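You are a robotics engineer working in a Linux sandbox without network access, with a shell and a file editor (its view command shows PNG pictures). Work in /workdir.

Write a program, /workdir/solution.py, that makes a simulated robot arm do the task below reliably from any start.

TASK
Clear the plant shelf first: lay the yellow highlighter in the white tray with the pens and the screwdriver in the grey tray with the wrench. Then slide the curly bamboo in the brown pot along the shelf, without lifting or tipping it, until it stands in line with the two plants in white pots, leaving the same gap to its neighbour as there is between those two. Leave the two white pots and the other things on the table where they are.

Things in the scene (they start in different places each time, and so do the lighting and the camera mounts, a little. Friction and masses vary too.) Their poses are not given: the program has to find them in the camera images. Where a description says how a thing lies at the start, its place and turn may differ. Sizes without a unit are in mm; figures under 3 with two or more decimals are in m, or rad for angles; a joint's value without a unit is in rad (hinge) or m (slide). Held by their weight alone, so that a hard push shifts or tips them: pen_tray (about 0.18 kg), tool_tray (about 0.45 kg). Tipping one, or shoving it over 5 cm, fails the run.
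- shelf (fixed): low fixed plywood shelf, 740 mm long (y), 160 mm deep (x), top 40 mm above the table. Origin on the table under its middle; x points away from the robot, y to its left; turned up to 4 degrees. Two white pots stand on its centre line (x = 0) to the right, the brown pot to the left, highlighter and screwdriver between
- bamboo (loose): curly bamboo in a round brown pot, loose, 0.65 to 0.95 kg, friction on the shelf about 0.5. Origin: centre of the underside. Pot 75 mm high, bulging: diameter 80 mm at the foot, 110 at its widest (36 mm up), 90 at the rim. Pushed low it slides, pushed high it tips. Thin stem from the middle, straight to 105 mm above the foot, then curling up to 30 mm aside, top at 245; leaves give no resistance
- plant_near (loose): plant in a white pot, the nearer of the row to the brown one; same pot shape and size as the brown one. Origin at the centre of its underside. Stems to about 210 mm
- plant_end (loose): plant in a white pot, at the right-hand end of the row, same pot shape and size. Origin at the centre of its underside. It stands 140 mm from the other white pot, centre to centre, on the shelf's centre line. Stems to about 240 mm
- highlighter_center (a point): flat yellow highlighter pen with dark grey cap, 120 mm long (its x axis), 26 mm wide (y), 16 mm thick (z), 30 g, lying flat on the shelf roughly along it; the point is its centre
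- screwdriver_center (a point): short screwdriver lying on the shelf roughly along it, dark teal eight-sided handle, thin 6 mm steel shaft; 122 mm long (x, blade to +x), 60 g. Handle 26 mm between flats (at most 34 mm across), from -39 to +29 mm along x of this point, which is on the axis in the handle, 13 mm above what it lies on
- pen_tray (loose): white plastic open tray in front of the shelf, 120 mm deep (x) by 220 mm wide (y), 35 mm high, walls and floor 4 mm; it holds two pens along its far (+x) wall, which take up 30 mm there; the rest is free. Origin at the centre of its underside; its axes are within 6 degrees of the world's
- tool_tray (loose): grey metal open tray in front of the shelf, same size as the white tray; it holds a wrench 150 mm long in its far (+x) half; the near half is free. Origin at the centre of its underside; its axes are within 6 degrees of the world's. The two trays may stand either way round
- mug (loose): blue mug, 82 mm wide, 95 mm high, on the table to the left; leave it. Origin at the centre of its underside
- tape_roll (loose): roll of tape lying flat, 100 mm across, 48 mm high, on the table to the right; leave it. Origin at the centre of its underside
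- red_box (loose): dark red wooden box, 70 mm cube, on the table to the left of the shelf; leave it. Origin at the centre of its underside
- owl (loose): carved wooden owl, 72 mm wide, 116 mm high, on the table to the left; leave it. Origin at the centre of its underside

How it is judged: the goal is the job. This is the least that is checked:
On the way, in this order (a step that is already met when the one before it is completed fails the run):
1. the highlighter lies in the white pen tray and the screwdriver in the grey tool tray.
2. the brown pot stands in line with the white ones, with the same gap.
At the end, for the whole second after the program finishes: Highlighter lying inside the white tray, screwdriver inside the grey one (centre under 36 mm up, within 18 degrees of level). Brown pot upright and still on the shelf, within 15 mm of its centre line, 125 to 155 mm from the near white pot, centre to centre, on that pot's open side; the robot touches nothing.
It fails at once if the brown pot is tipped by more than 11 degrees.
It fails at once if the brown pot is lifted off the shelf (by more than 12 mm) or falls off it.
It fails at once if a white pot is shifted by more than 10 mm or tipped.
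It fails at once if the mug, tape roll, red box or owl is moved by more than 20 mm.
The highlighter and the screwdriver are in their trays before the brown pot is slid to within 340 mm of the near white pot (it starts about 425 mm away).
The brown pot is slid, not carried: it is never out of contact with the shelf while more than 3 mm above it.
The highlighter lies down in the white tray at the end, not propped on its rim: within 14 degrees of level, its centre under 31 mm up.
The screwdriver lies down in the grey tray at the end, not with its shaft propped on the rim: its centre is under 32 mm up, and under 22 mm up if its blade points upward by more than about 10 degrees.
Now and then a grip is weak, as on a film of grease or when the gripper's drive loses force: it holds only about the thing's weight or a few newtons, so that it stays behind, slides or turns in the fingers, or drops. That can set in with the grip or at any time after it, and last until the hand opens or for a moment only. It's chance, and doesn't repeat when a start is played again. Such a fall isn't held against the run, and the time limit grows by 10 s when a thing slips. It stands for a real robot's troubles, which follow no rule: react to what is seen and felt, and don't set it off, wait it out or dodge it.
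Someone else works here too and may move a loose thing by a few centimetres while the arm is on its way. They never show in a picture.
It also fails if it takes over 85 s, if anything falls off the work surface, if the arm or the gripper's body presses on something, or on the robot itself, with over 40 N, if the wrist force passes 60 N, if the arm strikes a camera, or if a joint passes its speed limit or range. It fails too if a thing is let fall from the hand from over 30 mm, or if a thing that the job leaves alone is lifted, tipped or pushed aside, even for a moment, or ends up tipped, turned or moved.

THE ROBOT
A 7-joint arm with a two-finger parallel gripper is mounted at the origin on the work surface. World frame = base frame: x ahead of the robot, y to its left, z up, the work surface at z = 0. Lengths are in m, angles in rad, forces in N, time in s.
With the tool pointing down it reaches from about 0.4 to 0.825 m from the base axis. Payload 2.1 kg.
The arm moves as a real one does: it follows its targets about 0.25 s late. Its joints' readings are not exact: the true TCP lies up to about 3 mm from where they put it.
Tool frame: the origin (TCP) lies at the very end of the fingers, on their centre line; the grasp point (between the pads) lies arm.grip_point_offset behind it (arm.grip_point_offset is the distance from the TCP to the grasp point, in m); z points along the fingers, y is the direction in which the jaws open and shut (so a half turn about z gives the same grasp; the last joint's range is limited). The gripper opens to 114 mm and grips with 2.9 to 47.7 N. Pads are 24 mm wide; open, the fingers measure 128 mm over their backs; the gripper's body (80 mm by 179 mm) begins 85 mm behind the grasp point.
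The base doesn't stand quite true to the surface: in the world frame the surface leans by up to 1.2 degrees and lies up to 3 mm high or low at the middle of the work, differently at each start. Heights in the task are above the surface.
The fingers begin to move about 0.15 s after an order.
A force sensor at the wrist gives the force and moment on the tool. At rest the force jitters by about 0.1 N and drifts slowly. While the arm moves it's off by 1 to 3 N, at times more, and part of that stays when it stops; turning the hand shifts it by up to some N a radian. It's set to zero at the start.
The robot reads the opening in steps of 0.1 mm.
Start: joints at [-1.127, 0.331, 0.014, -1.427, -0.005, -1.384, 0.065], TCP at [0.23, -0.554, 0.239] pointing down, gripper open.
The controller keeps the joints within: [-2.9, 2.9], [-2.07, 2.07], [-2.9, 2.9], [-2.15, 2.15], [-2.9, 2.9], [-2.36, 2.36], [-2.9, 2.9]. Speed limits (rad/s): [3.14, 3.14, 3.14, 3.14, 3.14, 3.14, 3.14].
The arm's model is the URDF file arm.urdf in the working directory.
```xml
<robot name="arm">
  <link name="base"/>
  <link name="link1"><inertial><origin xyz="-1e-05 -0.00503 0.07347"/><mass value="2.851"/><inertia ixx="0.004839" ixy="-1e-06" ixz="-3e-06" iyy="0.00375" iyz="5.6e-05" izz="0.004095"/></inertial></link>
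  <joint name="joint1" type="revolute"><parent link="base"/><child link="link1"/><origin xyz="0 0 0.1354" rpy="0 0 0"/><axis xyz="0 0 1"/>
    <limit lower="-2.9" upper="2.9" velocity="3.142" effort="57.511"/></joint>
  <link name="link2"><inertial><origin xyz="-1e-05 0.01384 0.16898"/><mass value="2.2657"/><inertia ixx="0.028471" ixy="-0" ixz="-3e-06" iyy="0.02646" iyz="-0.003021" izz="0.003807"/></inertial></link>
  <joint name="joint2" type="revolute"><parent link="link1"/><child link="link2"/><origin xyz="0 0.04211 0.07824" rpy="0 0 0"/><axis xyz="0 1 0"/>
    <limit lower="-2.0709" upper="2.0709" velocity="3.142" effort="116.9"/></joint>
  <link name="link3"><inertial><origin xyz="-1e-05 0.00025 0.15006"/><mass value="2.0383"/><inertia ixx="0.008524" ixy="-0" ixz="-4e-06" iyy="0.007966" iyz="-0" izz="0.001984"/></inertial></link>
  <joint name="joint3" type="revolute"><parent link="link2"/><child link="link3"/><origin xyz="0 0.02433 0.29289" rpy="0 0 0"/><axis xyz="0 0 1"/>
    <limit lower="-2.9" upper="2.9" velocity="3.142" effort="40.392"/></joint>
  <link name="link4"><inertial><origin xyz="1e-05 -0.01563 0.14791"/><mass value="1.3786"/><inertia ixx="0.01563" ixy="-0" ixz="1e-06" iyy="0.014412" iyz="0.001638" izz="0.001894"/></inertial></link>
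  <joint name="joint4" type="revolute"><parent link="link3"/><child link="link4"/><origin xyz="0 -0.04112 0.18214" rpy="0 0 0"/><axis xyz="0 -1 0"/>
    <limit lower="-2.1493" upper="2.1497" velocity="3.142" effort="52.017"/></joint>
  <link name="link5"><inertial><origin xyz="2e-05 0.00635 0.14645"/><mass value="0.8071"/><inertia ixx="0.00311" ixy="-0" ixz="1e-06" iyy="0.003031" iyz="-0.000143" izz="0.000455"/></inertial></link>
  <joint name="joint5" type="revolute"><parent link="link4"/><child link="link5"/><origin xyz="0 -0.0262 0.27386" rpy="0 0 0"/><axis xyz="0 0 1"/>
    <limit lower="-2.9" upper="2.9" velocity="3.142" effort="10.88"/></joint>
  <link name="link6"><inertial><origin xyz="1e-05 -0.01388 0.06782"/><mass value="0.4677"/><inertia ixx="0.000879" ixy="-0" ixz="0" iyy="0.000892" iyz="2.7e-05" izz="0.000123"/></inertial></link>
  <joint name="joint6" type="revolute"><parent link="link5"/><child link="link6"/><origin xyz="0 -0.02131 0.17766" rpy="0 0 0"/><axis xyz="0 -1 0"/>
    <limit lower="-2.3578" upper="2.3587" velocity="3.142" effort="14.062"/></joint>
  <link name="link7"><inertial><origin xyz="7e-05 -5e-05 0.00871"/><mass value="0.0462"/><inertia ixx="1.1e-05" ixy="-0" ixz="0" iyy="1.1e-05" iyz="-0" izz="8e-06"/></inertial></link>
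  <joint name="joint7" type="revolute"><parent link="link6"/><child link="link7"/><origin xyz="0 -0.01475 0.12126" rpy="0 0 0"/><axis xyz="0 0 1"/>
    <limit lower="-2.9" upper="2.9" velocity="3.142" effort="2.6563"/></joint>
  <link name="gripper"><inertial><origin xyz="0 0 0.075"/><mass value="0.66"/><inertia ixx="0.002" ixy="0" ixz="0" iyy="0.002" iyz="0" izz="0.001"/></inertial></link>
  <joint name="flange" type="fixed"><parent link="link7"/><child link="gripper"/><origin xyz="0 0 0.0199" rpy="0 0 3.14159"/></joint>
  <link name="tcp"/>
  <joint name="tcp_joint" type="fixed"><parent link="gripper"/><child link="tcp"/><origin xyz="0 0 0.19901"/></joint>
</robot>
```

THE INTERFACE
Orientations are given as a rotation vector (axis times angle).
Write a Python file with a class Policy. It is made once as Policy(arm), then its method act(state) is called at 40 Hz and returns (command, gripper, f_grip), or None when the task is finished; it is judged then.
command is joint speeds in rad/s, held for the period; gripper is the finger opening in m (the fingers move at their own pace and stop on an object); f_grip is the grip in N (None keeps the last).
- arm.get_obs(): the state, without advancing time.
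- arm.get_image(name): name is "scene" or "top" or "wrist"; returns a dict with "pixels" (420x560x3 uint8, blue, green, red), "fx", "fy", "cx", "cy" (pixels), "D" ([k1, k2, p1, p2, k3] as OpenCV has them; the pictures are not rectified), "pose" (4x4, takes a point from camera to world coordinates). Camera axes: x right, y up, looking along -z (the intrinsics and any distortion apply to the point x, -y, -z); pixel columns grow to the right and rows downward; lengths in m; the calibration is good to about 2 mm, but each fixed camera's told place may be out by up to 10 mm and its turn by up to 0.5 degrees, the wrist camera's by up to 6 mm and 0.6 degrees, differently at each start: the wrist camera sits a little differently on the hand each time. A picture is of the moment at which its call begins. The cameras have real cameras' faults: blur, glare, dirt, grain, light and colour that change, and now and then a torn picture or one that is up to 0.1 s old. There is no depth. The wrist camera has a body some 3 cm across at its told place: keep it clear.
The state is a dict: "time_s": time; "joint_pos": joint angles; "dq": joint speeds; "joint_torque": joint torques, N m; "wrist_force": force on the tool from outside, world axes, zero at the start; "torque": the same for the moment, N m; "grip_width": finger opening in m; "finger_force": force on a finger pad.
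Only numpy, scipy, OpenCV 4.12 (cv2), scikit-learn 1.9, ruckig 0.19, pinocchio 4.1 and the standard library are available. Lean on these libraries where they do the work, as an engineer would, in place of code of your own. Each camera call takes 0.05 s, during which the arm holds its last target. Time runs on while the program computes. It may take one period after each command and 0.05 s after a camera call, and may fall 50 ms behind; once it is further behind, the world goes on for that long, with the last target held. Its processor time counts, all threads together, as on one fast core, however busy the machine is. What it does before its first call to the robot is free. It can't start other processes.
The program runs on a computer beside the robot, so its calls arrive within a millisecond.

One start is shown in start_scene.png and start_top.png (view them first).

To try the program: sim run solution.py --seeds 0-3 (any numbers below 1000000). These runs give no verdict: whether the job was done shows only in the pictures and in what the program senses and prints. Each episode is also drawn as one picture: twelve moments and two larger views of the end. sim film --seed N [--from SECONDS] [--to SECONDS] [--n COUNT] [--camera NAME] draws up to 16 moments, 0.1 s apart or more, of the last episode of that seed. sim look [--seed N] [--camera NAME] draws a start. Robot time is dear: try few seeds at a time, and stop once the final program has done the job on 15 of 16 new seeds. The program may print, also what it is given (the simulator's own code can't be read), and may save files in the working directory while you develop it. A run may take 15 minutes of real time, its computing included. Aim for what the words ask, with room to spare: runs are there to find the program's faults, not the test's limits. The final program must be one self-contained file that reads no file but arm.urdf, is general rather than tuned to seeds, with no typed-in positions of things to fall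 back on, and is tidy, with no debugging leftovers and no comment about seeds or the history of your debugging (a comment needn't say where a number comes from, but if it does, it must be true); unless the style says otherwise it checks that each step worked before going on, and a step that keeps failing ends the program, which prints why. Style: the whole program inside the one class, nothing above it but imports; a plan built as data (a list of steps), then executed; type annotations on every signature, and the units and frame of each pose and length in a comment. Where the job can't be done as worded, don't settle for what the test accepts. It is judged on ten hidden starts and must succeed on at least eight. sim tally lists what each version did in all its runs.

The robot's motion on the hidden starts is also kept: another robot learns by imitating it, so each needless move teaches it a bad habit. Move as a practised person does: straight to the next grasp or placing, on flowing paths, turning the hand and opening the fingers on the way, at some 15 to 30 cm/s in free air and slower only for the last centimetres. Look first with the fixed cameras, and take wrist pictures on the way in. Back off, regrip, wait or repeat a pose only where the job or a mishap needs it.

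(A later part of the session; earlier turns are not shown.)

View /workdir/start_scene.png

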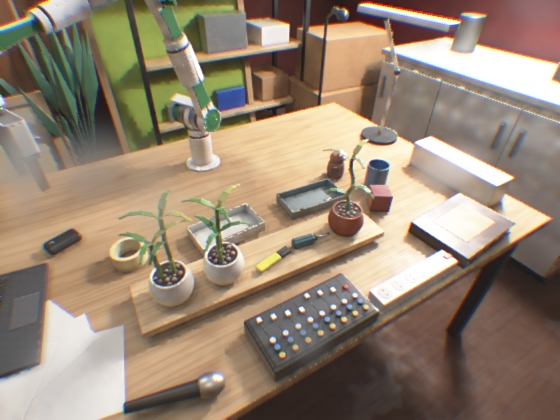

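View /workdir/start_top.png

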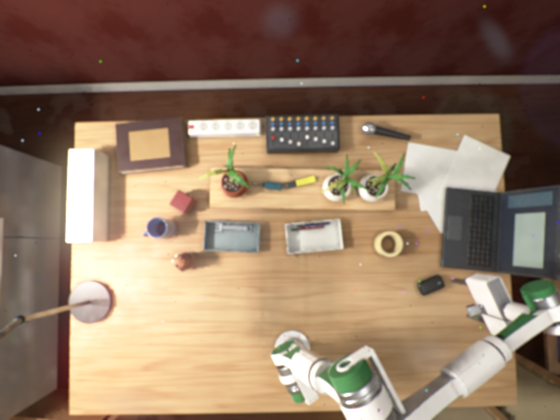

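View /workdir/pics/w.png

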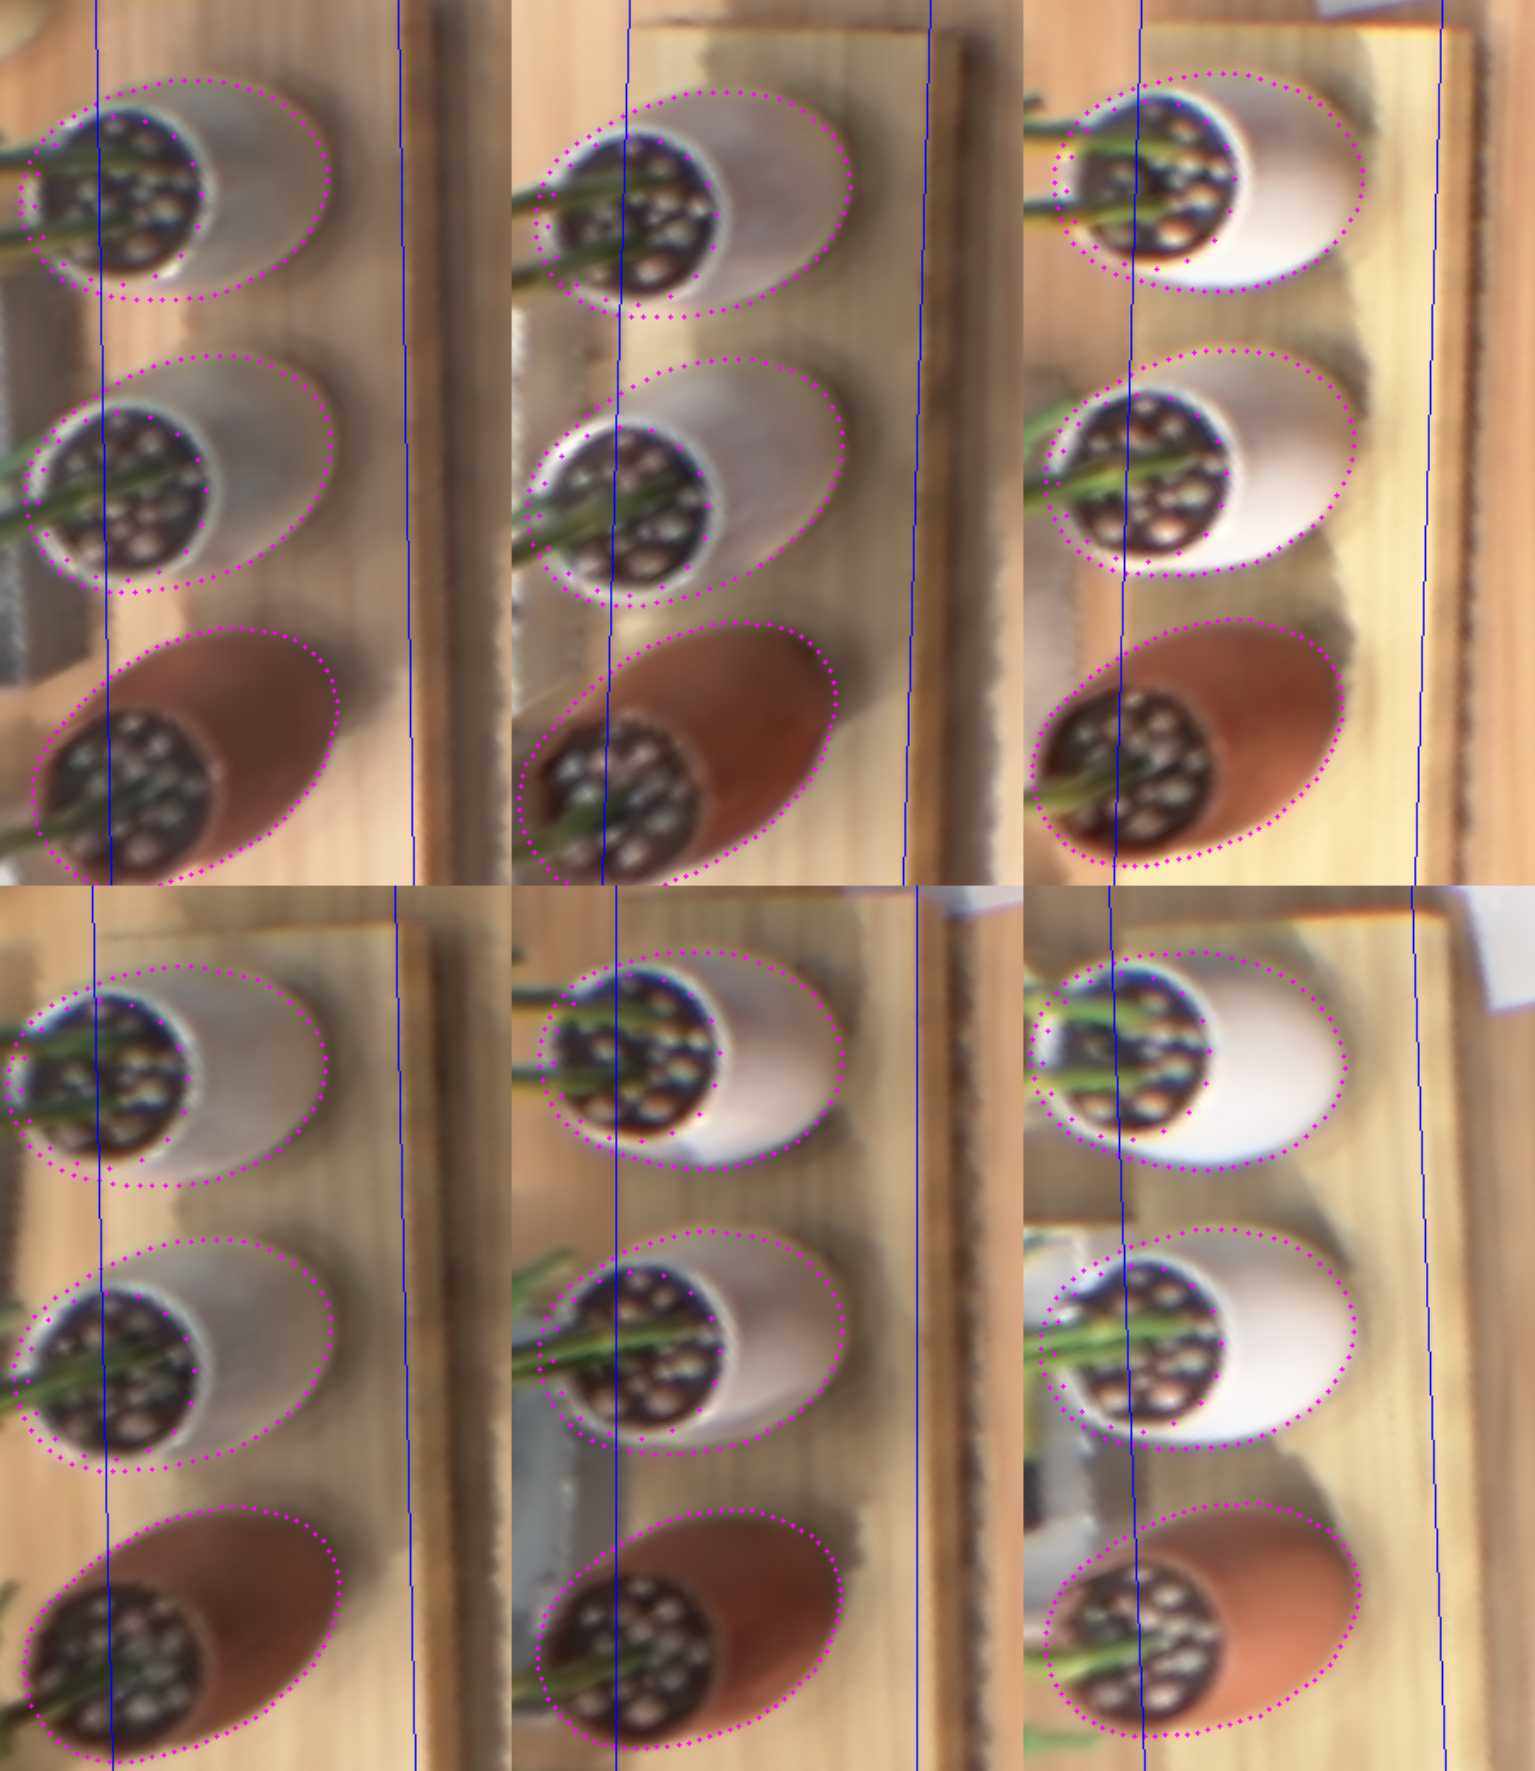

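```bash
cd /workdir; cat > t8.py <<'E'
from t7 import *
import itertools
tr=np.array([-1,1,-1.8,-1,-3.8,-3,-7.5,-10])
def ring(r,z=.075):
    a=np.arange(32)*np.pi/16;return np.c_[r*np.cos(a),r*np.sin(a),np.full(32,z)]
def fit(v,parts,xy):
    P.parts['x']=parts;return P.match(v,'x',[np.r_[xy,.04,0,0]],(.008,.008),.0005).pose[:2]
body=P.parts['bamboo'][0]
B={'body':[body],'ringR':[P.Part(ring(.041),(0,0,-2),48)],'both':[body,P.Part(ring(.041),(0,0,-2),48)]}
Bf={k:[np.array([fit(V(R,len(R['V'])-1),p,R['scene']['bamboo'])]) for R in Rs] for k,p in B.items()}
for r,t in itertools.product((.039,.041,.043),((0,-1,0),(0,-2,0))):
    W=[P.Part(ring(r),t,64)];T=[];sp=[];rep=[]
    for R in Rs:
        a=[[fit(V(R,i),W,R['scene'][n]) for n in P.POTS[1:]] for i in (0,len(R['V'])-1)];a=np.array(a);g=2*a[:,0]-a[:,1];T.append(g[0]);rep.append(g[1]-g[0]);sp.append(np.linalg.norm(a[0,0]-a[0,1]))
    print(r,t,'spacing',np.array(sp)*1e3,'repeat',np.std(rep,0)*1e3)
    for k in B:
        e=(np.array(Bf[k])[:,0]-T)*1e3;print('    ',k,'x err',e[:,0]-tr,'y',e[:,1])
E
python t8.py
```

```text
0.039 (0, -1, 0) spacing [138.5 140.5 140.5 138.  140.  140.1 139.  138.7] repeat [0.6 0.6]
     body x err [-1.1 -3.9  0.5 -1.1 -2.2 -0.2  0.2  0.8] y [-0.3 -1.   1.9 -1.6 -1.2 -1.8  6.7  3.3]
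     ringR x err [ 0.4 -3.9  0.  -0.6 -2.7 -1.2 -1.3  0.8] y [ 2.2  1.   2.4  1.4 -1.2 -1.8  7.7  4.8]
     both x err [-0.6 -4.4  0.  -1.1 -2.2 -0.7 -0.8 -0.2] y [ 0.7  0.   1.9 -0.6 -1.2 -0.8  7.2  3.8]
0.039 (0, -2, 0) spacing [137.5 140.  140.5 137.5 140.  140.1 139.  139.2] repeat [0.8 1. ]
     body x err [-0.6 -3.9  0.5 -1.1 -2.2 -0.2  0.2 -0.2] y [ 1.2 -0.5  1.9 -0.6 -1.2 -1.8  6.7  2.3]
     ringR x err [ 0.9 -3.9  0.  -0.6 -2.7 -1.2 -1.3 -0.2] y [ 3.7  1.5  2.4  2.4 -1.2 -1.8  7.7  3.8]
     both x err [-0.1 -4.4  0.  -1.1 -2.2 -0.7 -0.8 -1.2] y [ 2.2  0.5  1.9  0.4 -1.2 -0.8  7.2  2.8]
0.041 (0, -1, 0) spacing [139.5 140.  140.5 137.5 140.  139.6 139.1 139.1] repeat [1.4 0.5]
     body x err [-3.6 -3.9  0.5 -1.1 -1.7  0.8 -1.3  3.8] y [-1.8 -0.5  1.4 -1.1 -1.2 -1.3  6.2  2.8]
     ringR x err [-2.1 -3.9  0.  -0.6 -2.2 -0.2 -2.8  3.8] y [ 0.7  1.5  1.9  1.9 -1.2 -1.3  7.2  4.3]
     both x err [-3.1 -4.4  0.  -1.1 -1.7  0.3 -2.3  2.8] y [-0.8  0.5  1.4 -0.1 -1.2 -0.3  6.7  3.3]
0.041 (0, -2, 0) spacing [139.5 140.  140.5 137.5 139.5 139.6 139.  139.1] repeat [0.9 0.4]
     body x err [-2.1 -3.9 -0.5 -2.1 -2.7 -0.2 -0.8  2.3] y [-1.8 -0.5  1.4 -1.1 -0.7 -1.3  6.2  2.3]
     ringR x err [-0.6 -3.9 -1.  -1.6 -3.2 -1.2 -2.3  2.3] y [ 0.7  1.5  1.9  1.9 -0.7 -1.3  7.2  3.8]
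     both x err [-1.6 -4.4 -1.  -2.1 -2.7 -0.7 -1.8  1.3] y [-0.8  0.5  1.4 -0.1 -0.7 -0.3  6.7  2.8]
0.043 (0, -1, 0) spacing [140.6 149.5 147.2 126.6 136.5 144.8 149.7 135.2] repeat [ 8.4 11.8]
     body x err [-20.1  -0.9 -17.    7.4   1.3  -4.2  -1.3   5.8] y [ -0.3 -14.5  -5.6  16.4   7.3  -6.3 -11.8   5.8]
     ringR x err [-18.6  -0.9 -17.5   7.9   0.8  -5.2  -2.8   5.8] y [  2.2 -12.5  -5.1  19.4   7.3  -6.3 -10.8   7.3]
     both x err [-19.6  -1.4 -17.5   7.4   1.3  -4.7  -2.3   4.8] y [  0.7 -13.5  -5.6  17.4   7.3  -5.3 -11.3   6.3]
0.043 (0, -2, 0) spacing [140.6 145.1 147.7 125.6 142.  138.  153.6 140.6] repeat [ 7.8 11.2]
     body x err [-20.1  -7.9 -17.    7.4  -7.7   1.3   0.2  17.3] y [ -0.3  -5.   -6.1  17.9  -3.7   0.2 -19.3   0.3]
     ringR x err [-18.6  -7.9 -17.5   7.9  -8.2   0.3  -1.3  17.3] y [  2.2  -3.   -5.6  20.9  -3.7   0.2 -18.3   1.8]
     both x err [-19.6  -8.4 -17.5   7.4  -7.7   0.8  -0.8  16.3] y [  0.7  -4.   -6.1  18.9  -3.7   1.2 -18.8   0.8]
```

```bash
cd /workdir; python - <<'E'
from ed import edit
edit([
('''        soil = lathe([(0.074, 0.040)], 24)
''','''        mouth = lathe([(0.075, 0.039)], 32)
'''),
('[self.Part(pot, (6, 0, -6), 64), self.Part(soil, (0, 0, -2), 16)]','[self.Part(pot, (6, 0, -6), 40), self.Part(mouth, (0, -2, 0), 16)]'),
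('''            "plant_near": white_pot,''','''            "white_mouth": [self.Part(mouth, (0, -1.5, 0), 64)],
            "plant_near": white_pot,'''),
('''            self.settle_on(views, name, rough)

    def find_items''','''            self.settle_on(views, name, rough)
        # The row is extended from the white pots, so they are pinned down by their sharpest edge.
        for name in self.POTS[1:]:
            guess = np.r_[self.scene_xy[name], self.SHELF_TOP, 0, 0]
            self.scene_xy[name] = self.match(views[0], "white_mouth", [guess], (0.006, 0.006), 0.0005).pose[:2]

    def find_items'''),
('found.score < 0.7 * self.MIN_SCORE','found.score < 0.5 * self.MIN_SCORE'),
])
E
cat > summ.py <<'E'
import pickle,re,sys,numpy as np
np.set_printoptions(precision=0,suppress=True,linewidth=200)
for f in re.findall(r'data/r_\S+',open(sys.argv[1]).read()):
    R=pickle.load(open(f,'rb'));H=[m[2] for m in R['M'] if m[5]=='hand'];B=[m[2][:2] for m in R['M'] if m[1]=='bamboo' and R['V'][m[0]]['cam']=='scene']
    chk=[round(m[3],2) for m in R['M'] if m[5]=='loc' and m[1] in('highlighter','screwdriver') and m[2][2]<.035]
    print(f[-14:],{k[:4]:v*1e3 for k,v in R['err'].items()},'pot',(B[6]-B[0])*1e3,'swing',[round(float(h[1]),1) for h in H if h[1]],chk)
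E
python summ.py r1.txt; python summ.py r2.txt
cat > slip.txt <<'E'

Dbg = Policy
class Policy(Dbg):
    n=0; t0=None
    def take_hold(s,*a):
        super().take_hold(*a)
        if not hasattr(s,'done'): s.done=set(); s.rng=np.random.default_rng(int(abs(s.poses['bamboo'][1])*1e6)+SALT)
        if a[0] not in s.done:
            s.done.add(a[0]); s.t0=s.state['time_s']+s.rng.uniform(*WHEN); print('drop',a[0],'at',round(s.t0,2),'after',round(s.t0-s.state['time_s'],2))
    def act(s,st):
        r=super().act(st)
        if r is not None and s.t0 is not None and s.t0<=st['time_s']<s.t0+.15: r=(r[0],.034,r[2])
        return r
E
(cat solution.py dbg.txt; echo "SALT=0;WHEN=(0,1.9)"; cat slip.txt) > devslip.py; sim run devslip.py --seeds 13-16 | tee r3.txt
```

```text
0.536_4437.pkl {'plan': array([12., -1.]), 'high': array([17.,  0.]), 'pen_': array([21., -7.]), 'scre': array([12.,  1.]), 'tool': array([17., -9.])} pot [1. 0.] swing [] [0.49, 0.34]
0.841_7712.pkl {'plan': array([-8.,  8.]), 'scre': array([-4.,  9.]), 'tool': array([2., 3.]), 'high': array([-2.,  7.]), 'pen_': array([0., 1.])} pot [1. 0.] swing [-0.8, -0.6, -0.6, -0.8, -0.8, -0.8] [0.31, 0.53]
8.828_7709.pkl {'plan': array([ 6., -2.]), 'scre': array([-0.,  6.]), 'tool': array([11., -7.]), 'high': array([ 3., -0.]), 'pen_': array([-7., -4.])} pot [0. 0.] swing [-0.8, -0.8, -0.9, -0.9, -0.9, -1.1, -1.1] [0.38, 0.51]
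6.109_7714.pkl {'plan': array([-2., -4.]), 'high': array([-2.,  3.]), 'pen_': array([-5.,  6.]), 'scre': array([-3., 11.]), 'tool': array([-13.,   1.])} pot [-2. -2.] swing [-0.8, -0.8, -0.8, -0.8, -0.8, -0.8] [0.59, 0.41]
7.556_7710.pkl {'plan': array([5., 0.]), 'scre': array([12.,  0.]), 'tool': array([23., -7.]), 'high': array([16., -4.]), 'pen_': array([20., -8.])} pot [0. 0.] swing [1.2, -0.9, -0.8, -0.8, -0.9, -0.9, -0.9] [0.44, 0.53]
.431_21813.pkl {'plan': array([-3.,  4.]), 'high': array([-3.,  2.]), 'pen_': array([2., 2.]), 'scre': array([-3.,  1.]), 'tool': array([ 1., -1.])} pot [-1.  1.] swing [] [0.59, 0.56]
.868_21815.pkl {'plan': array([-1., -3.]), 'high': array([-0.,  3.]), 'pen_': array([4., 3.]), 'scre': array([-2.,  3.]), 'tool': array([-1.,  4.])} pot [ 1. -1.] swing [] [0.6, 0.42]
.119_21819.pkl {'plan': array([ 5., -4.]), 'high': array([11., -6.]), 'pen_': array([13., -7.]), 'scre': array([13., -7.]), 'tool': array([12., -6.])} pot [0. 0.] swing [] [0.67, 0.57]
.768_21818.pkl {'plan': array([-7.,  0.]), 'scre': array([-17.,  11.]), 'tool': array([-18.,  14.]), 'high': array([-15.,  13.]), 'pen_': array([-15.,   9.])} pot [0. 0.] swing [] [0.56, 0.64]
9.741_1052.pkl {'plan': array([ 8., -0.]), 'high': array([ 3., -4.]), 'pen_': array([ 7., -6.]), 'scre': array([ 4., -5.]), 'tool': array([ 8., -7.])} pot [ 1. -1.] swing [] [0.56, 0.43]
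0.707_1718.pkl {'plan': array([ 0., -4.]), 'high': array([ 2., -6.]), 'pen_': array([ 8., -5.]), 'scre': array([ 1., -6.]), 'tool': array([9., 4.])} pot [1. 0.] swing [] [0.63, 0.55]
9.336_1762.pkl {'plan': array([1., 1.]), 'scre': array([ 3., 10.]), 'tool': array([ 6., 10.]), 'high': array([ 4., 12.]), 'pen_': array([ 7., 22.])} pot [-1.  0.] swing [] [0.54, 0.61]
1.644_1927.pkl {'plan': array([-1.,  1.]), 'high': array([-7.,  5.]), 'pen_': array([-7.,  0.]), 'scre': array([-6.,  7.]), 'tool': array([-20.,  11.])} pot [ 1. -1.] swing [] [0.68, 0.53]
seed 13: ran (8.71 s, 0.16 s of it while the program computed)
  peaks (forces smoothed over 0.04 s; joint_speed as a share of its limit): {'wrist_N': 8.97, 'joint_speed': 0.22}
  printed:
    Traceback (most recent call last):
      File "/workdir/devslip.py", line 905, in act
        try: r=super().act(st)
               ~~~~~~~~~~~^^^^
      File "/workdir/devslip.py", line 136, in act
        return next(self.program, None)
      File "/workdir/devslip.py", line 886, in execute
        if (yield from self.run([self.Step("survey the table", self.survey)])) and (yield from self.run(self.plan())):
                                                                                    ^^^^^^^^^^^^^^^^^^^^^^^^^^^^^^^^
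      File "/workdir/devslip.py", line 870, in run
        yield from step.action(*step.args)
      File "/workdir/devslip.py", line 718, in pick
        yield from self.search(item)
      File "/workdir/devslip.py", line 708, in search
        yield from self.arrive(0.004)
      File "/workdir/devslip.py", line 631, in arrive
        yield from self.wait(lambda: np.linalg.norm((self.actual() - self.planned())[:3]) < within, 0.8)
      File "/workdir/devslip.py", line 628, in wait
        yield self.tick(target, self.TOUCH_SPEED)
              ~~~~~~~~~^^^^^^^^^^^^^^^^^^^^^^^^^^
      File "/workdir/devslip.py", line 574, in tick
        self.generator.update(self.path, self.path_out)
        ~~~~~~~~~~~~~~~~~~~~~^^^^^^^^^^^^^^^^^^^^^^^^^^
    ruckig.RuckigError: 
    [ruckig] error in step 2 in dof: 0 for t sync: 0.000000 input: 
    inp.current_position = [0.6153642761027022, -0.09532025665284966, 0.1249173374922495, 0.1674743553156179, 0.09999999999999998]
    inp.current_velocity = [9.731794318970899e-14, -3.400587723527509e-20, -9.034945950710714e-20, 3.73997493082774e-19, 0]
    inp.current_acceleration = [-5.141616937710727e-11, 2.820126714711739e-18, 0, -1.734723475976807e-18, 0]
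    inp.target_position = [0.6153642761026915, -0.09532025665284964, 0.1249173374922495, 0.1674743553156178, 0.09999999999999998]
    inp.target_velocity = [0, 0, 0, 0, 0]
    inp.target_acceleration = [0, 0, 0, 0, 0]
    inp.max_velocity = [0.008399999999999999, 0.008399999999999999, 0.008399999999999999, 1.2, 0.8]
    inp.max_acceleration = [0.8, 0.8, 0.8, 2.5, 2.5]
    inp.max_jerk = [6, 6, 6, 15, 15]
    inp.max_position = [inf, inf, inf, inf, inf]
    inp.min_position = [-inf, -inf, -inf, -inf, -inf]
    
    drop screwdriver at 5.51 after 0.18
    6.1 s: could not lay the screwdriver in the tool_tray: the screwdriver slipped out of the fingers.
    Traceback (most recent call last):
      File "/workdir/devslip.py", line 905, in act
        try: r=super().act(st)
               ~~~~~~~~~~~^^^^
      File "/workdir/devslip.py", line 136, in act
        return next(self.program, None)
      File "/workdir/devslip.py", line 886, in execute
        if (yield from self.run([self.Step("survey the table", self.survey)])) and (yield from self.run(self.plan())):
                                                                                    ^^^^^^^^^^^^^^^^^^^^^^^^^^^^^^^^
      File "/workdir/devslip.py", line 870, in run
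        yield from step.action(*step.args)
      File "/workdir/devslip.py", line 718, in pick
        yield from self.search(item)
      File "/workdir/devslip.py", line 708, in search
        yield from self.arrive(0.004)
      File "/workdir/devslip.py", line 631, in arrive
        yield from self.wait(lambda: np.linalg.norm((self.actual() - self.planned())[:3]) < within, 0.8)
      File "/workdir/devslip.py", line 628, in wait
        yield self.tick(target, self.TOUCH_SPEED)
              ~~~~~~~~~^^^^^^^^^^^^^^^^^^^^^^^^^^
      File "/workdir/devslip.py", line 574, in tick
        self.generator.update(self.path, self.path_out)
        ~~~~~~~~~~~~~~~~~~~~~^^^^^^^^^^^^^^^^^^^^^^^^^^
    ruckig.RuckigError: 
    [ruckig] error in step 2 in dof: 0 for t sync: 0.000000 input: 
    inp.current_position = [0.6153642761027022, -0.09532025665284966, 0.1249173374922495, 0.1674743553156179, 0.09999999999999998]
    inp.current_velocity = [9.731794318970899e-14, -3.400587723527509e-20, -9.034945950710714e-20, 3.73997493082774e-19, 0]
    inp.current_acceleration = [-5.141616937710727e-11, 2.820126714711739e-18, 0, -1.734723475976807e-18, 0]
    inp.target_position = [0.6153642761026915, -0.09532025665284964, 0.1249173374922495, 0.1674743553156178, 0.09999999999999998]
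    inp.target_velocity = [0, 0, 0, 0, 0]
    inp.target_acceleration = [0, 0, 0, 0, 0]
    inp.max_velocity = [0.008399999999999999, 0.008399999999999999, 0.008399999999999999, 1.2, 0.8]
    inp.max_acceleration = [0.8, 0.8, 0.8, 2.5, 2.5]
    inp.max_jerk = [6, 6, 6, 15, 15]
    inp.max_position = [inf, inf, inf, inf, inf]
    inp.min_position = [-inf, -inf, -inf, -inf, -inf]
    
    
    data/r_1799225541.799_18326.pkl
seed 14: ran (29.26 s, 0.33 s of it while the program computed)
  peaks (forces smoothed over 0.04 s; joint_speed as a share of its limit): {'wrist_N': 8.36, 'joint_speed': 0.32}
  printed:
    drop screwdriver at 5.56 after 0.34
    6.2 s: could not lay the screwdriver in the tool_tray: the screwdriver slipped out of the fingers.
    drop highlighter at 18.83 after 1.59
    19.4 s: could not lay the highlighter in the pen_tray: the highlighter slipped out of the fingers.
    The bamboo stands 1.7 mm from its place.
    The shelf is cleared and the bamboo is in line.
    data/r_1799225574.030_18327.pkl
seed 15: stopped at 36.68 s: the program stopped with an error, or used up its computing time (36.68 s, 0.36 s of it while the program computed)
  peaks (forces smoothed over 0.04 s; joint_speed as a share of its limit): {'wrist_N': 13.56, 'joint_speed': 0.32}
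  printed:
    Traceback (most recent call last):
      File "/workdir/devslip.py", line 927, in act
        r=super().act(st)
      File "/workdir/devslip.py", line 914, in act
        pickle.dump(dict(L=s.L,V=[vars(v) for v in s.V],M=s.M,end=a,plane=s.plane,err=s.scene_errors,poses=s.poses,scene=s.scene_xy),open(n,'wb')); print(n)
        ~~~~~~~~~~~^^^^^^^^^^^^^^^^^^^^^^^^^^^^^^^^^^^^^^^^^^^^^^^^^^^^^^^^^^^^^^^^^^^^^^^^^^^^^^^^^^^^^^^^^^^^^^^^^^^^^^^^^^^^^^^^^^^^^^^^^^^^^^^
    OSError: [Errno 27] File too large
    drop highlighter at 6.45 after 0.67
    7.1 s: could not lay the highlighter in the pen_tray: the highlighter slipped out of the fingers.
    drop screwdriver at 18.68 after 0.47
    19.3 s: could not lay the screwdriver in the tool_tray: the screwdriver slipped out of the fingers.
    The bamboo stands 2.0 mm from its place.
    The shelf is cleared and the bamboo is in line.
seed 16: ran (29.84 s, 0.34 s of it while the program computed)
  peaks (forces smoothed over 0.04 s; joint_speed as a share of its limit): {'wrist_N': 36.47, 'joint_speed': 0.32}
  printed:
    drop highlighter at 5.96 after 0.72
    6.6 s: could not lay the highlighter in the pen_tray: the highlighter slipped out of the fingers.
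    drop screwdriver at 18.96 after 1.38
    19.6 s: could not lay the screwdriver in the tool_tray: the screwdriver slipped out of the fingers.
    19.9 s: could not pick up the screwdriver: the hand ran into something.
    20.1 s: could not pick up the screwdriver: the hand ran into something.
    The bamboo stands 2.2 mm from its place.
    The shelf is cleared and the bamboo is in line.
    data/r_1799225578.137_18330.pkl
seed 13 drawn, picture: /workdir/pics/film_30_13.png
seed 14 drawn, picture: /workdir/pics/film_30_14.png
seed 15 drawn, picture: /workdir/pics/film_30_15.png
seed 16 drawn, picture: /workdir/pics/film_30_16.png
4 run
```

```bash
cd /workdir; python an.py data/r_1799225578.137_18330.pkl pgw 5 22 | cut -c1-150;  python an.py data/r_1799225578.137_18330.pkl m | grep -E "any|hand" | cut -c1-120; python an.py data/r_1799225574.030_18327.pkl m | grep any; rm data/r_*18329* data/r_*18328* 2>/dev/null; ls -la data | tail -5
```

View /workdir/pics/w.png

View /workdir/pics/g.png

```text
  0.00 survey                           [ 0.23  -0.553  0.234  0.393 -0.008] Fmax [0. 0. 0.] w 0.1136 ff 0.0 cpu 0.221
  0.48 pick/approach/skirt_plants/move/advance [ 0.471 -0.167  0.191  0.136  0.071] Fmax [-2.2 -0.2 -0.1] w 0.066 ff 0.0 cpu 0.003
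  2.61 pick/approach/move/advance       [ 0.537 -0.084  0.173  0.091  0.085] Fmax [-1.9  0.9  0.7] w 0.066 ff 0.0 cpu 0.01
  3.03 pick/approach/advance            [ 0.634 -0.062  0.09   0.053  0.052] Fmax [-2.4 -0.5  0.2] w 0.066 ff 0.0 cpu 0.012
  3.68 pick/touch/advance               [ 0.635 -0.061  0.043  0.063  0.049] Fmax [-1.2 -0.9 -0.3] w 0.066 ff 0.0 cpu 0.001
  4.66 pick/wait                        [ 0.635 -0.062  0.043  0.062  0.05 ] Fmax [-0.9  0.   7.3] w 0.0259 ff 26.2 cpu 0.001
  5.18 lay/withdraw/move/advance        [ 0.632 -0.061  0.051  0.062  0.049] Fmax [ 0.5 -0.1  4.6] w 0.0259 ff 24.9 cpu 0.007
  5.61 lay/approach/move/advance        [0.54  0.033 0.115 0.02  0.049] Fmax [-1.3 -1.2 -1.1] w 0.0061 ff 0.0 cpu 0.022
  6.53 pick/search/move/advance         [ 0.502  0.068  0.118 -0.001  0.047] Fmax [-2.5 -0.6 -0.3] w 0.066 ff 0.0 cpu 0.017
  7.56 pick/search/arrive/wait          [ 0.521  0.047  0.124 -0.009  0.05 ] Fmax [-1.3 -0.7  0.1] w 0.066 ff 0.0 cpu 0.001
  7.81 pick/approach/move/advance       [ 0.529  0.042  0.124 -0.007  0.043] Fmax [-1.7 -0.1  0.3] w 0.066 ff 0.0 cpu 0.098
  8.28 pick/approach/advance            [ 0.593 -0.015  0.089 -0.055  0.002] Fmax [-1.7  0.6 -1. ] w 0.066 ff 0.0 cpu 0.013
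  8.90 pick/touch/advance               [ 0.594 -0.016  0.042 -0.005 -0.   ] Fmax [0.1 0.6 6.1] w 0.066 ff 3.7 cpu 0.001
  9.97 pick/wait                        [ 0.593 -0.016  0.042 -0.01   0.   ] Fmax [-0.8  0.3  9.3] w 0.0261 ff 25.0 cpu 0.001
 10.50 lay/withdraw/move/advance        [ 0.592 -0.016  0.051 -0.002 -0.001] Fmax [-0.5  0.2  3.2] w 0.026 ff 24.6 cpu 0.006
 10.93 lay/approach/move/advance        [ 0.504  0.067  0.113 -0.019 -0.001] Fmax [-1.7 -0.7 -1.6] w 0.026 ff 24.6 cpu 0.009
 11.82 lay/approach/advance             [ 0.421  0.152  0.056 -0.05  -0.002] Fmax [-2.5  1.  -0.3] w 0.026 ff 24.6 cpu 0.013
 12.50 lay/touch/advance                [ 0.419  0.151  0.006 -0.051 -0.   ] Fmax [-2.1 -0.2 -1.4] w 0.026 ff 26.0 cpu 0.001
 13.60 lay/wait                         [ 0.42   0.151  0.006 -0.049  0.001] Fmax [-3.8 -0.9 18.5] w 0.029 ff 3.9 cpu 0.0
 13.82 lay/withdraw/move/advance        [ 0.418  0.15   0.039 -0.051  0.001] Fmax [-0.1 -0.2  6.7] w 0.0401 ff 0.0 cpu 0.001
 14.40 pick/approach/move/advance       [ 0.522  0.094  0.124 -0.025 -0.001] Fmax [-2.3 -0.2  0.9] w 0.066 ff 0.0 cpu 0.011
 15.38 pick/approach/advance            [ 0.628  0.041  0.092  0.056 -0.001] Fmax [-2.6  0.2  0.7] w 0.066 ff 0.0 cpu 0.012
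 15.97 pick/touch/advance               [ 0.63   0.046  0.042  0.057 -0.   ] Fmax [-1.2 -0.5 -0.4] w 0.066 ff 0.0 cpu 0.01
 17.00 pick/wait                        [0.629 0.046 0.042 0.055 0.001] Fmax [-0.8  0.5  7.2] w 0.0259 ff 26.1 cpu 0.001
 17.52 lay/withdraw/move/advance        [0.627 0.046 0.05  0.06  0.   ] Fmax [-0.6 -0.   5.6] w 0.0259 ff 24.9 cpu 0.004
 17.95 lay/approach/move/advance        [ 0.499 -0.086  0.107 -0.009 -0.   ] Fmax [-1.4  0.7 -1.7] w 0.0259 ff 24.9 cpu 0.01
 19.07 lay/approach/advance             [ 0.419 -0.164  0.069 -0.071  0.002] Fmax [-2.2 -1.2 -0.7] w 0.0061 ff 0.0 cpu 0.02
 19.60 pick/withdraw/move/advance       [ 0.42  -0.159  0.039 -0.077  0.004] Fmax [-4.5  2.3 25.4] w 0.0005 ff 12.3 cpu 0.016
 19.85 pick/withdraw                    [ 0.421 -0.159  0.039 -0.079  0.005] Fmax [-9.5  4.1 38.4] w 0.0005 ff 2.2 cpu 0.001
 20.25 pick/withdraw/move/advance       [ 0.419 -0.159  0.05  -0.081  0.004] Fmax [-1.2 -0.3  3.5] w 0.0005 ff 0.0 cpu 0.001
 20.50 pick/search/move/advance         [ 0.422 -0.16   0.113 -0.08   0.005] Fmax [-0.8 -1.   1. ] w 0.0284 ff 0.0 cpu 0.001
 20.93 pick/search/arrive/wait          [ 0.421 -0.159  0.121 -0.078  0.005] Fmax [-1.3 -0.2 -0.1] w 0.0453 ff 0.0 cpu 0.001
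 21.05 slide/skirt_plants/move/advance  [ 0.467  0.187  0.141 -0.024  0.434] Fmax [-2.  -2.1 -0.3] w 0.066 ff 0.0 cpu 0.106
 23.02 slide/move/advance               [0.635 0.044 0.069 0.001 0.619] Fmax [-0.8  5.6  3.7] w 0.066 ff 2.1 cpu 0.007
 26.72 slide/advance                    [ 0.635 -0.016  0.068 -0.005  0.62 ] Fmax [-1.7  5.7  5.2] w 0.066 ff 2.4 cpu 0.006
 27.49 slide/withdraw/move/advance      [ 0.635 -0.001  0.102 -0.009  0.624] Fmax [-1.5  5.4  5. ] w 0.066 ff 0.0 cpu 0.001
 28.12 slide/arrive/wait                [ 0.636  0.012  0.116 -0.005  0.622] Fmax [-1. -1.  1.] w 0.066 ff 0.0 cpu 0.001
 28.24                                  [ 0.636  0.014  0.118 -0.003  0.622] Fmax [-1.  -0.1  1.3] w 0.066 ff 0.0 cpu 0.03
[ 0.002  0.001 -0.004] {'plant_near': array([-0.007, -0.011]), 'highlighter': array([-0.006, -0.   ]), 'pen_tray': array([-0.006,  0.002]), 'screwdriv
8 6.36 wrist hand highlighter [0.    0.    0.007 0.05  1.   ] 0.00 0.00 tcp [ 0.58  -0.003  0.122]
9 6.58 wrist hand highlighter [0.    0.    0.007 0.05  1.   ] 0.00 0.00 tcp [0.535 0.037 0.114]
10 7.86 wrist any highlighter [ 0.594 -0.019  0.05   1.511  0.15 ] 1.00 0.00 tcp [0.522 0.047 0.124]
16 11.45 wrist hand highlighter [0.    0.    0.008 0.    1.   ] 0.00 0.00 tcp [0.578 0.003 0.12 ]
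17 11.68 wrist hand highlighter [0.    0.    0.008 0.    1.   ] 0.00 0.00 tcp [0.539 0.037 0.12 ]
18 11.90 wrist hand highlighter [0.    0.    0.008 0.    1.   ] 0.00 0.00 tcp [0.494 0.076 0.11 ]
19 12.12 wrist hand highlighter [0.    0.    0.008 0.    1.   ] 0.00 0.00 tcp [0.45  0.113 0.097]
20 12.35 wrist hand highlighter [0.    0.    0.008 0.    1.   ] 0.00 0.00 tcp [0.426 0.144 0.079]
28 18.77 wrist hand screwdriver [ 0.     0.     0.013  0.    -1.   ] 0.00 0.00 tcp [ 0.562 -0.023  0.12 ]
29 19.02 wrist hand screwdriver [ 0.     0.     0.013  0.    -1.   ] 0.00 0.00 tcp [ 0.513 -0.071  0.11 ]
30 19.15 wrist hand screwdriver [ 0.     0.     0.013  0.    -1.   ] 0.00 0.00 tcp [ 0.489 -0.096  0.105]
31 19.40 wrist hand screwdriver [ 0.     0.     0.013  0.    -1.   ] 0.00 0.00 tcp [ 0.442 -0.141  0.093]
32 19.65 wrist hand screwdriver [ 0.     0.     0.013  0.    -1.   ] 0.00 0.00 tcp [ 0.419 -0.164  0.066]
33 21.10 wrist any screwdriver [ 0.422 -0.148  0.039  4.391 -0.15 ] 1.00 0.00 tcp [ 0.421 -0.159  0.121]
9 7.55 wrist any screwdriver [ 0.606 -0.081  0.07   1.631  0.3  ] 1.00 0.00 tcp [ 0.579 -0.042  0.125]
35 20.62 wrist any highlighter [ 0.418 -0.142  0.005  1.451  0.   ] 1.00 0.00 tcp [ 0.397 -0.158  0.122]
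-rw-r--r-- 1 agent agent 53576238 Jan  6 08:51 r_1799225470.707_1718.pkl
-rw-r--r-- 1 agent agent 48825537 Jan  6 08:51 r_1799225471.644_1927.pkl
-rw-r--r-- 1 agent agent 10778646 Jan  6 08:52 r_1799225541.799_18326.pkl
-rw-r--r-- 1 agent agent 60238427 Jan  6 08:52 r_1799225574.030_18327.pkl
-rw-r--r-- 1 agent agent 58374730 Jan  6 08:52 r_1799225578.137_18330.pkl
```

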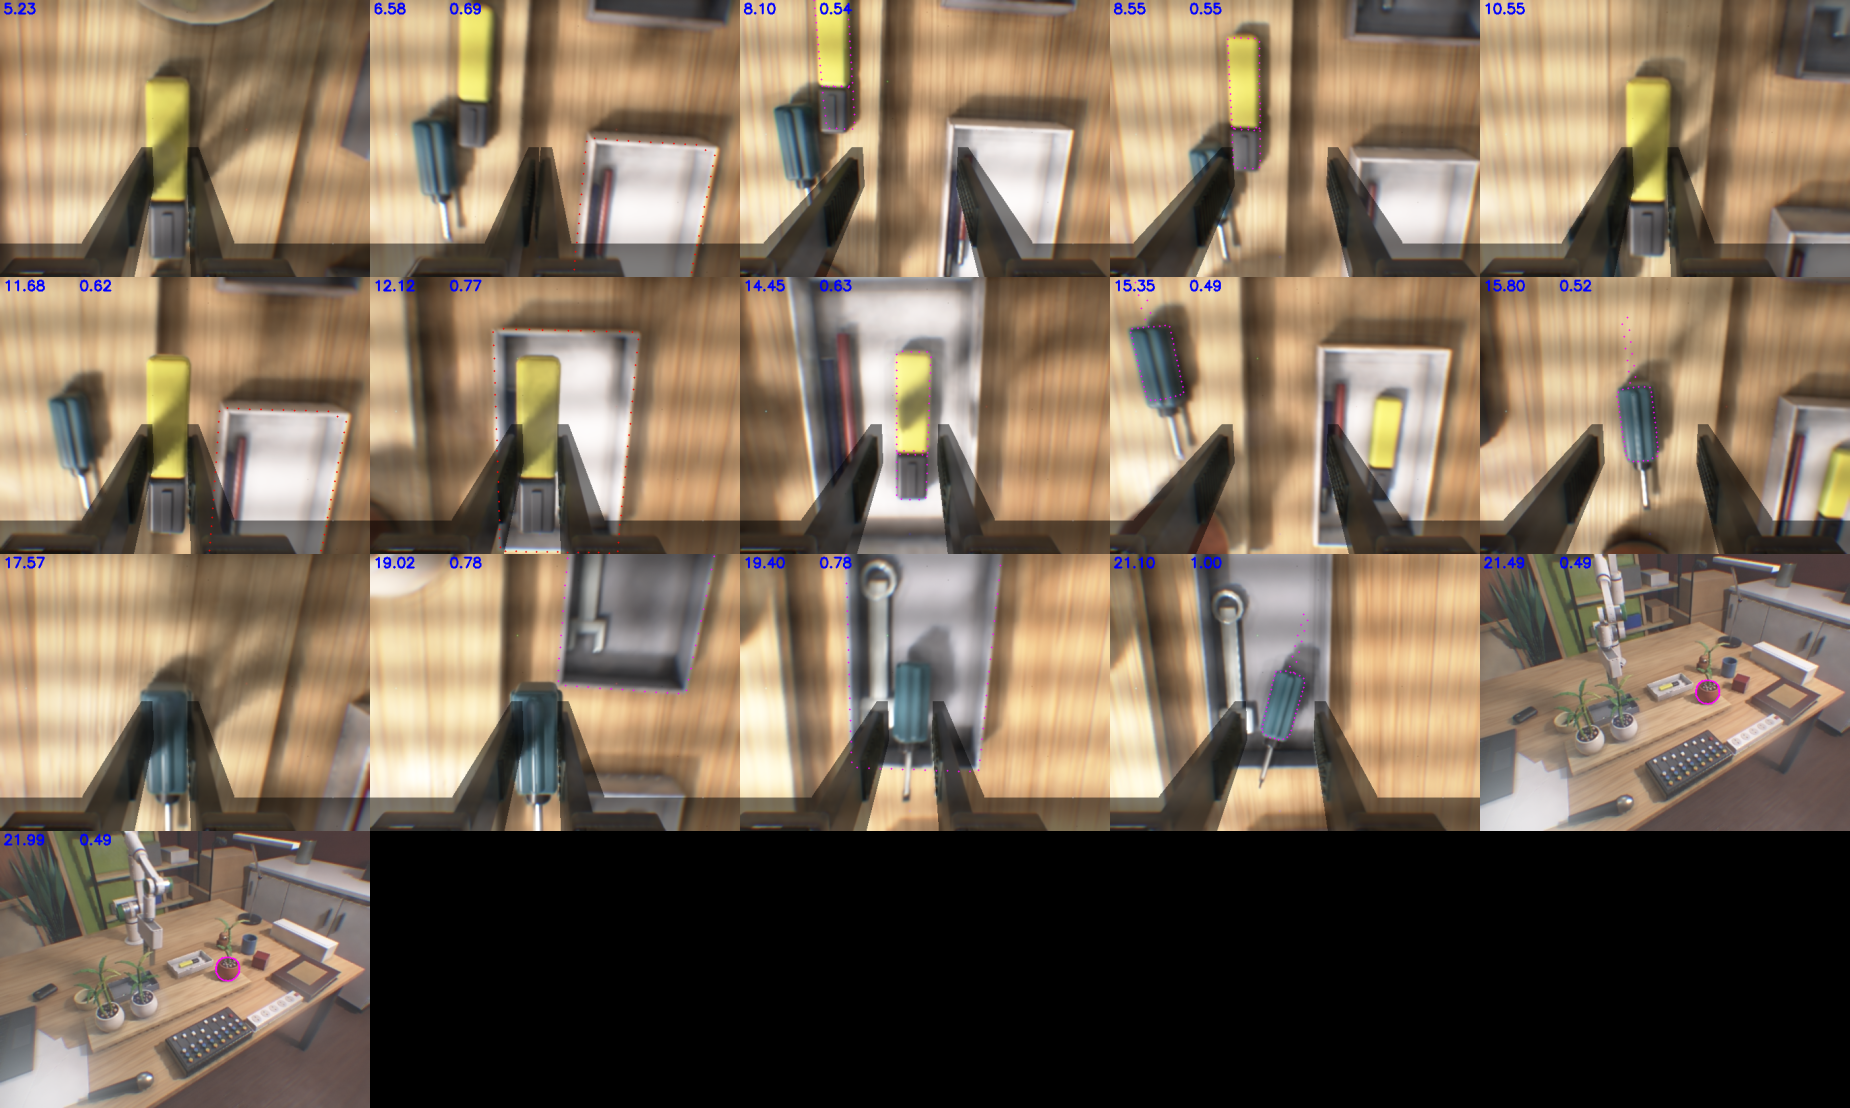

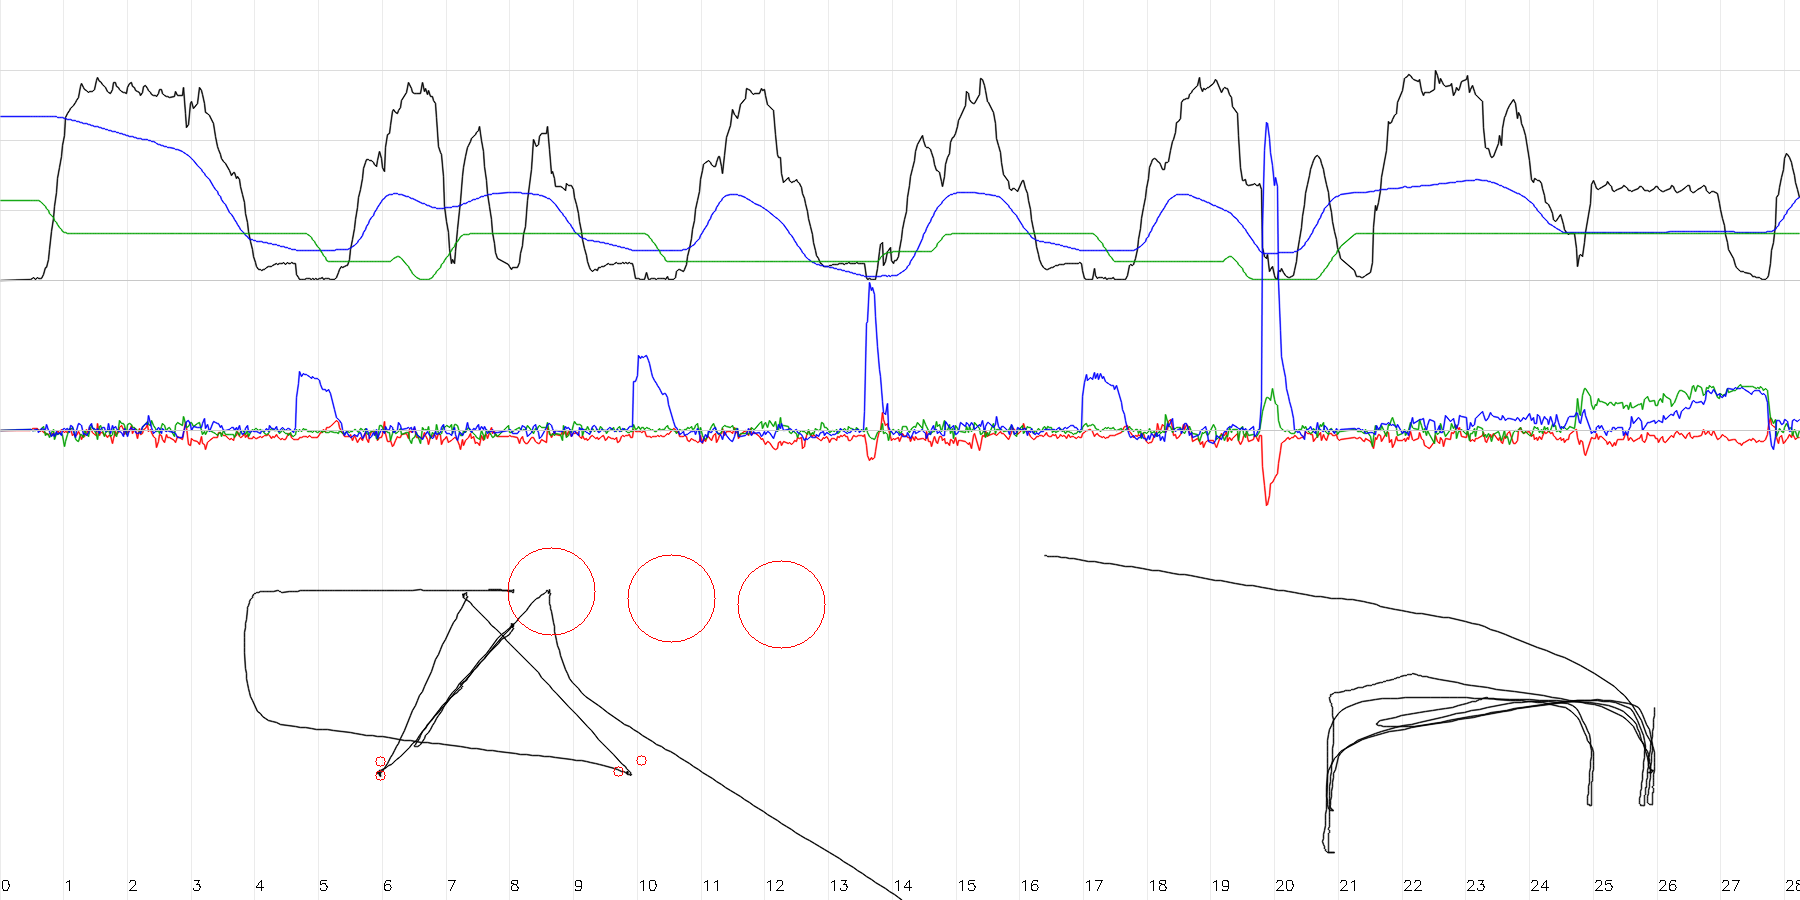

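```bash
cd /workdir; python - <<'E'
from ed import edit
edit([
('''along its outline
''','''along its outline
        shiny: bool = False  # it may show brighter or darker than its surroundings
'''),
('''                score[k] += np.sum(contrast / (0.5 + np.abs(contrast)), axis=0, where=valid)
''','''                contrast /= 0.5 + np.abs(contrast)
                score[k] += np.sum(1.5 * np.abs(contrast) - 0.35 if part.shiny else contrast, axis=0, where=valid)
'''),
])
E
cat > t9.py <<'E'
from t7 import *
import glob
from v import D
S=[]
for f in sorted(glob.glob('data/r_*')):
    try: R=pickle.load(open(f,'rb'))
    except Exception: continue
    for i,n,p,s,se,k in R['M']:
        if n=='screwdriver' and k in('loc','any') and (k=='any' or (se>.69 and s>.25)):
            p=p.copy()
            if np.sin(p[3])<0: p[:2]-=.016*P.heading(p[3]);p[3]-=np.pi;p[4]*=-1
            S.append((V(R,i),p,R['V'][i]['cam']+('T' if p[2]<.045 else '')))
def lathe(profile,sides):
    an=(np.arange(sides)+.5)*2*np.pi/sides;return np.array([(r*np.cos(a),r*np.sin(a),z) for z,r in profile for a in an])[:,::-1]
h,old=P.parts['screwdriver'][:2];sh=lathe([(.031,.004),(.081,.004)],4);col=lathe([(.023,.008),(.029,.008)],8)
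np.set_printoptions(precision=2)
for name,parts in dict(old=[old],abs=[P.Part(sh,(0,2,0),14,True)],absB=[P.Part(sh,(2.5,0,0),14,True)],chroma=[P.Part(sh,(4,0,-4),14)],both=[P.Part(sh,(4,0,-4),10),P.Part(sh,(0,2,0),10,True)],both3=[P.Part(sh,(4,0,-4),10),P.Part(sh,(0,3,0),10,True)]).items():
    P.parts['screwdriver']=[h]+parts;r={}
    for v,p,c in S:
        q=p.copy();q[:2]-=.016*P.heading(p[3]);q[3]+=np.pi;q[4]*=-1
        a,b=(P.match(v,'screwdriver',P.turned(x,np.arange(-3,4)*.03),(.008,.008),.001) for x in (p,q));r.setdefault(c,[]).append((a.score*a.seen-b.score*b.seen,a.score))
    print(name)
    for c,x in r.items(): x=np.array(x);print('   ',c,len(x),np.sort(x[:,0])[:5],'med',np.median(x[:,0]).round(2),'score',x[:,1].min().round(2),np.median(x[:,1]).round(2))
E
python t9.py
```

```text
old
    scene 16 [0.   0.02 0.03 0.04 0.04] med 0.06 score 0.28 0.52
    top 16 [-0.01  0.01  0.05  0.05  0.06] med 0.08 score 0.56 0.63
    wrist 75 [-0.03 -0.03 -0.02 -0.02 -0.01] med 0.06 score 0.45 0.63
    wristT 15 [-0.   -0.    0.01  0.02  0.03] med 0.04 score 0.42 0.54
abs
    scene 16 [-0.02  0.    0.01  0.03  0.03] med 0.04 score 0.29 0.52
    top 16 [-0.07 -0.03 -0.03 -0.02 -0.01] med 0.05 score 0.49 0.61
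    wrist 75 [-0.01  0.01  0.02  0.02  0.03] med 0.12 score 0.49 0.65
    wristT 15 [0.08 0.08 0.09 0.11 0.11] med 0.14 score 0.5 0.58
absB
    scene 16 [-0.02  0.02  0.03  0.04  0.04] med 0.05 score 0.3 0.55
    top 16 [-0.05 -0.05 -0.03 -0.   -0.  ] med 0.01 score 0.5 0.61
    wrist 75 [-0.04 -0.04 -0.02  0.    0.  ] med 0.13 score 0.53 0.67
    wristT 15 [0.08 0.08 0.1  0.11 0.12] med 0.15 score 0.52 0.6
chroma
    scene 16 [0.04 0.04 0.05 0.05 0.05] med 0.07 score 0.25 0.54
    top 16 [-0.04  0.    0.05  0.08  0.08] med 0.1 score 0.55 0.62
    wrist 75 [-0.07 -0.07 -0.05 -0.05 -0.03] med 0.11 score 0.51 0.66
    wristT 15 [-0.02  0.01  0.01  0.02  0.02] med 0.03 score 0.4 0.5
both
    scene 16 [0.03 0.04 0.05 0.05 0.05] med 0.07 score 0.26 0.51
    top 16 [-0.04 -0.03  0.04  0.05  0.05] med 0.1 score 0.49 0.57
    wrist 75 [-0.05 -0.01 -0.01 -0.    0.01] med 0.15 score 0.49 0.63
    wristT 15 [0.04 0.06 0.07 0.07 0.07] med 0.08 score 0.39 0.49
both3
    scene 16 [0.04 0.04 0.05 0.05 0.05] med 0.08 score 0.29 0.53
    top 16 [-0.04 -0.04  0.04  0.05  0.06] med 0.11 score 0.51 0.59
    wrist 75 [-0.06 -0.02 -0.02 -0.01 -0.01] med 0.15 score 0.51 0.65
    wristT 15 [0.04 0.07 0.07 0.08 0.08] med 0.09 score 0.42 0.51
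```

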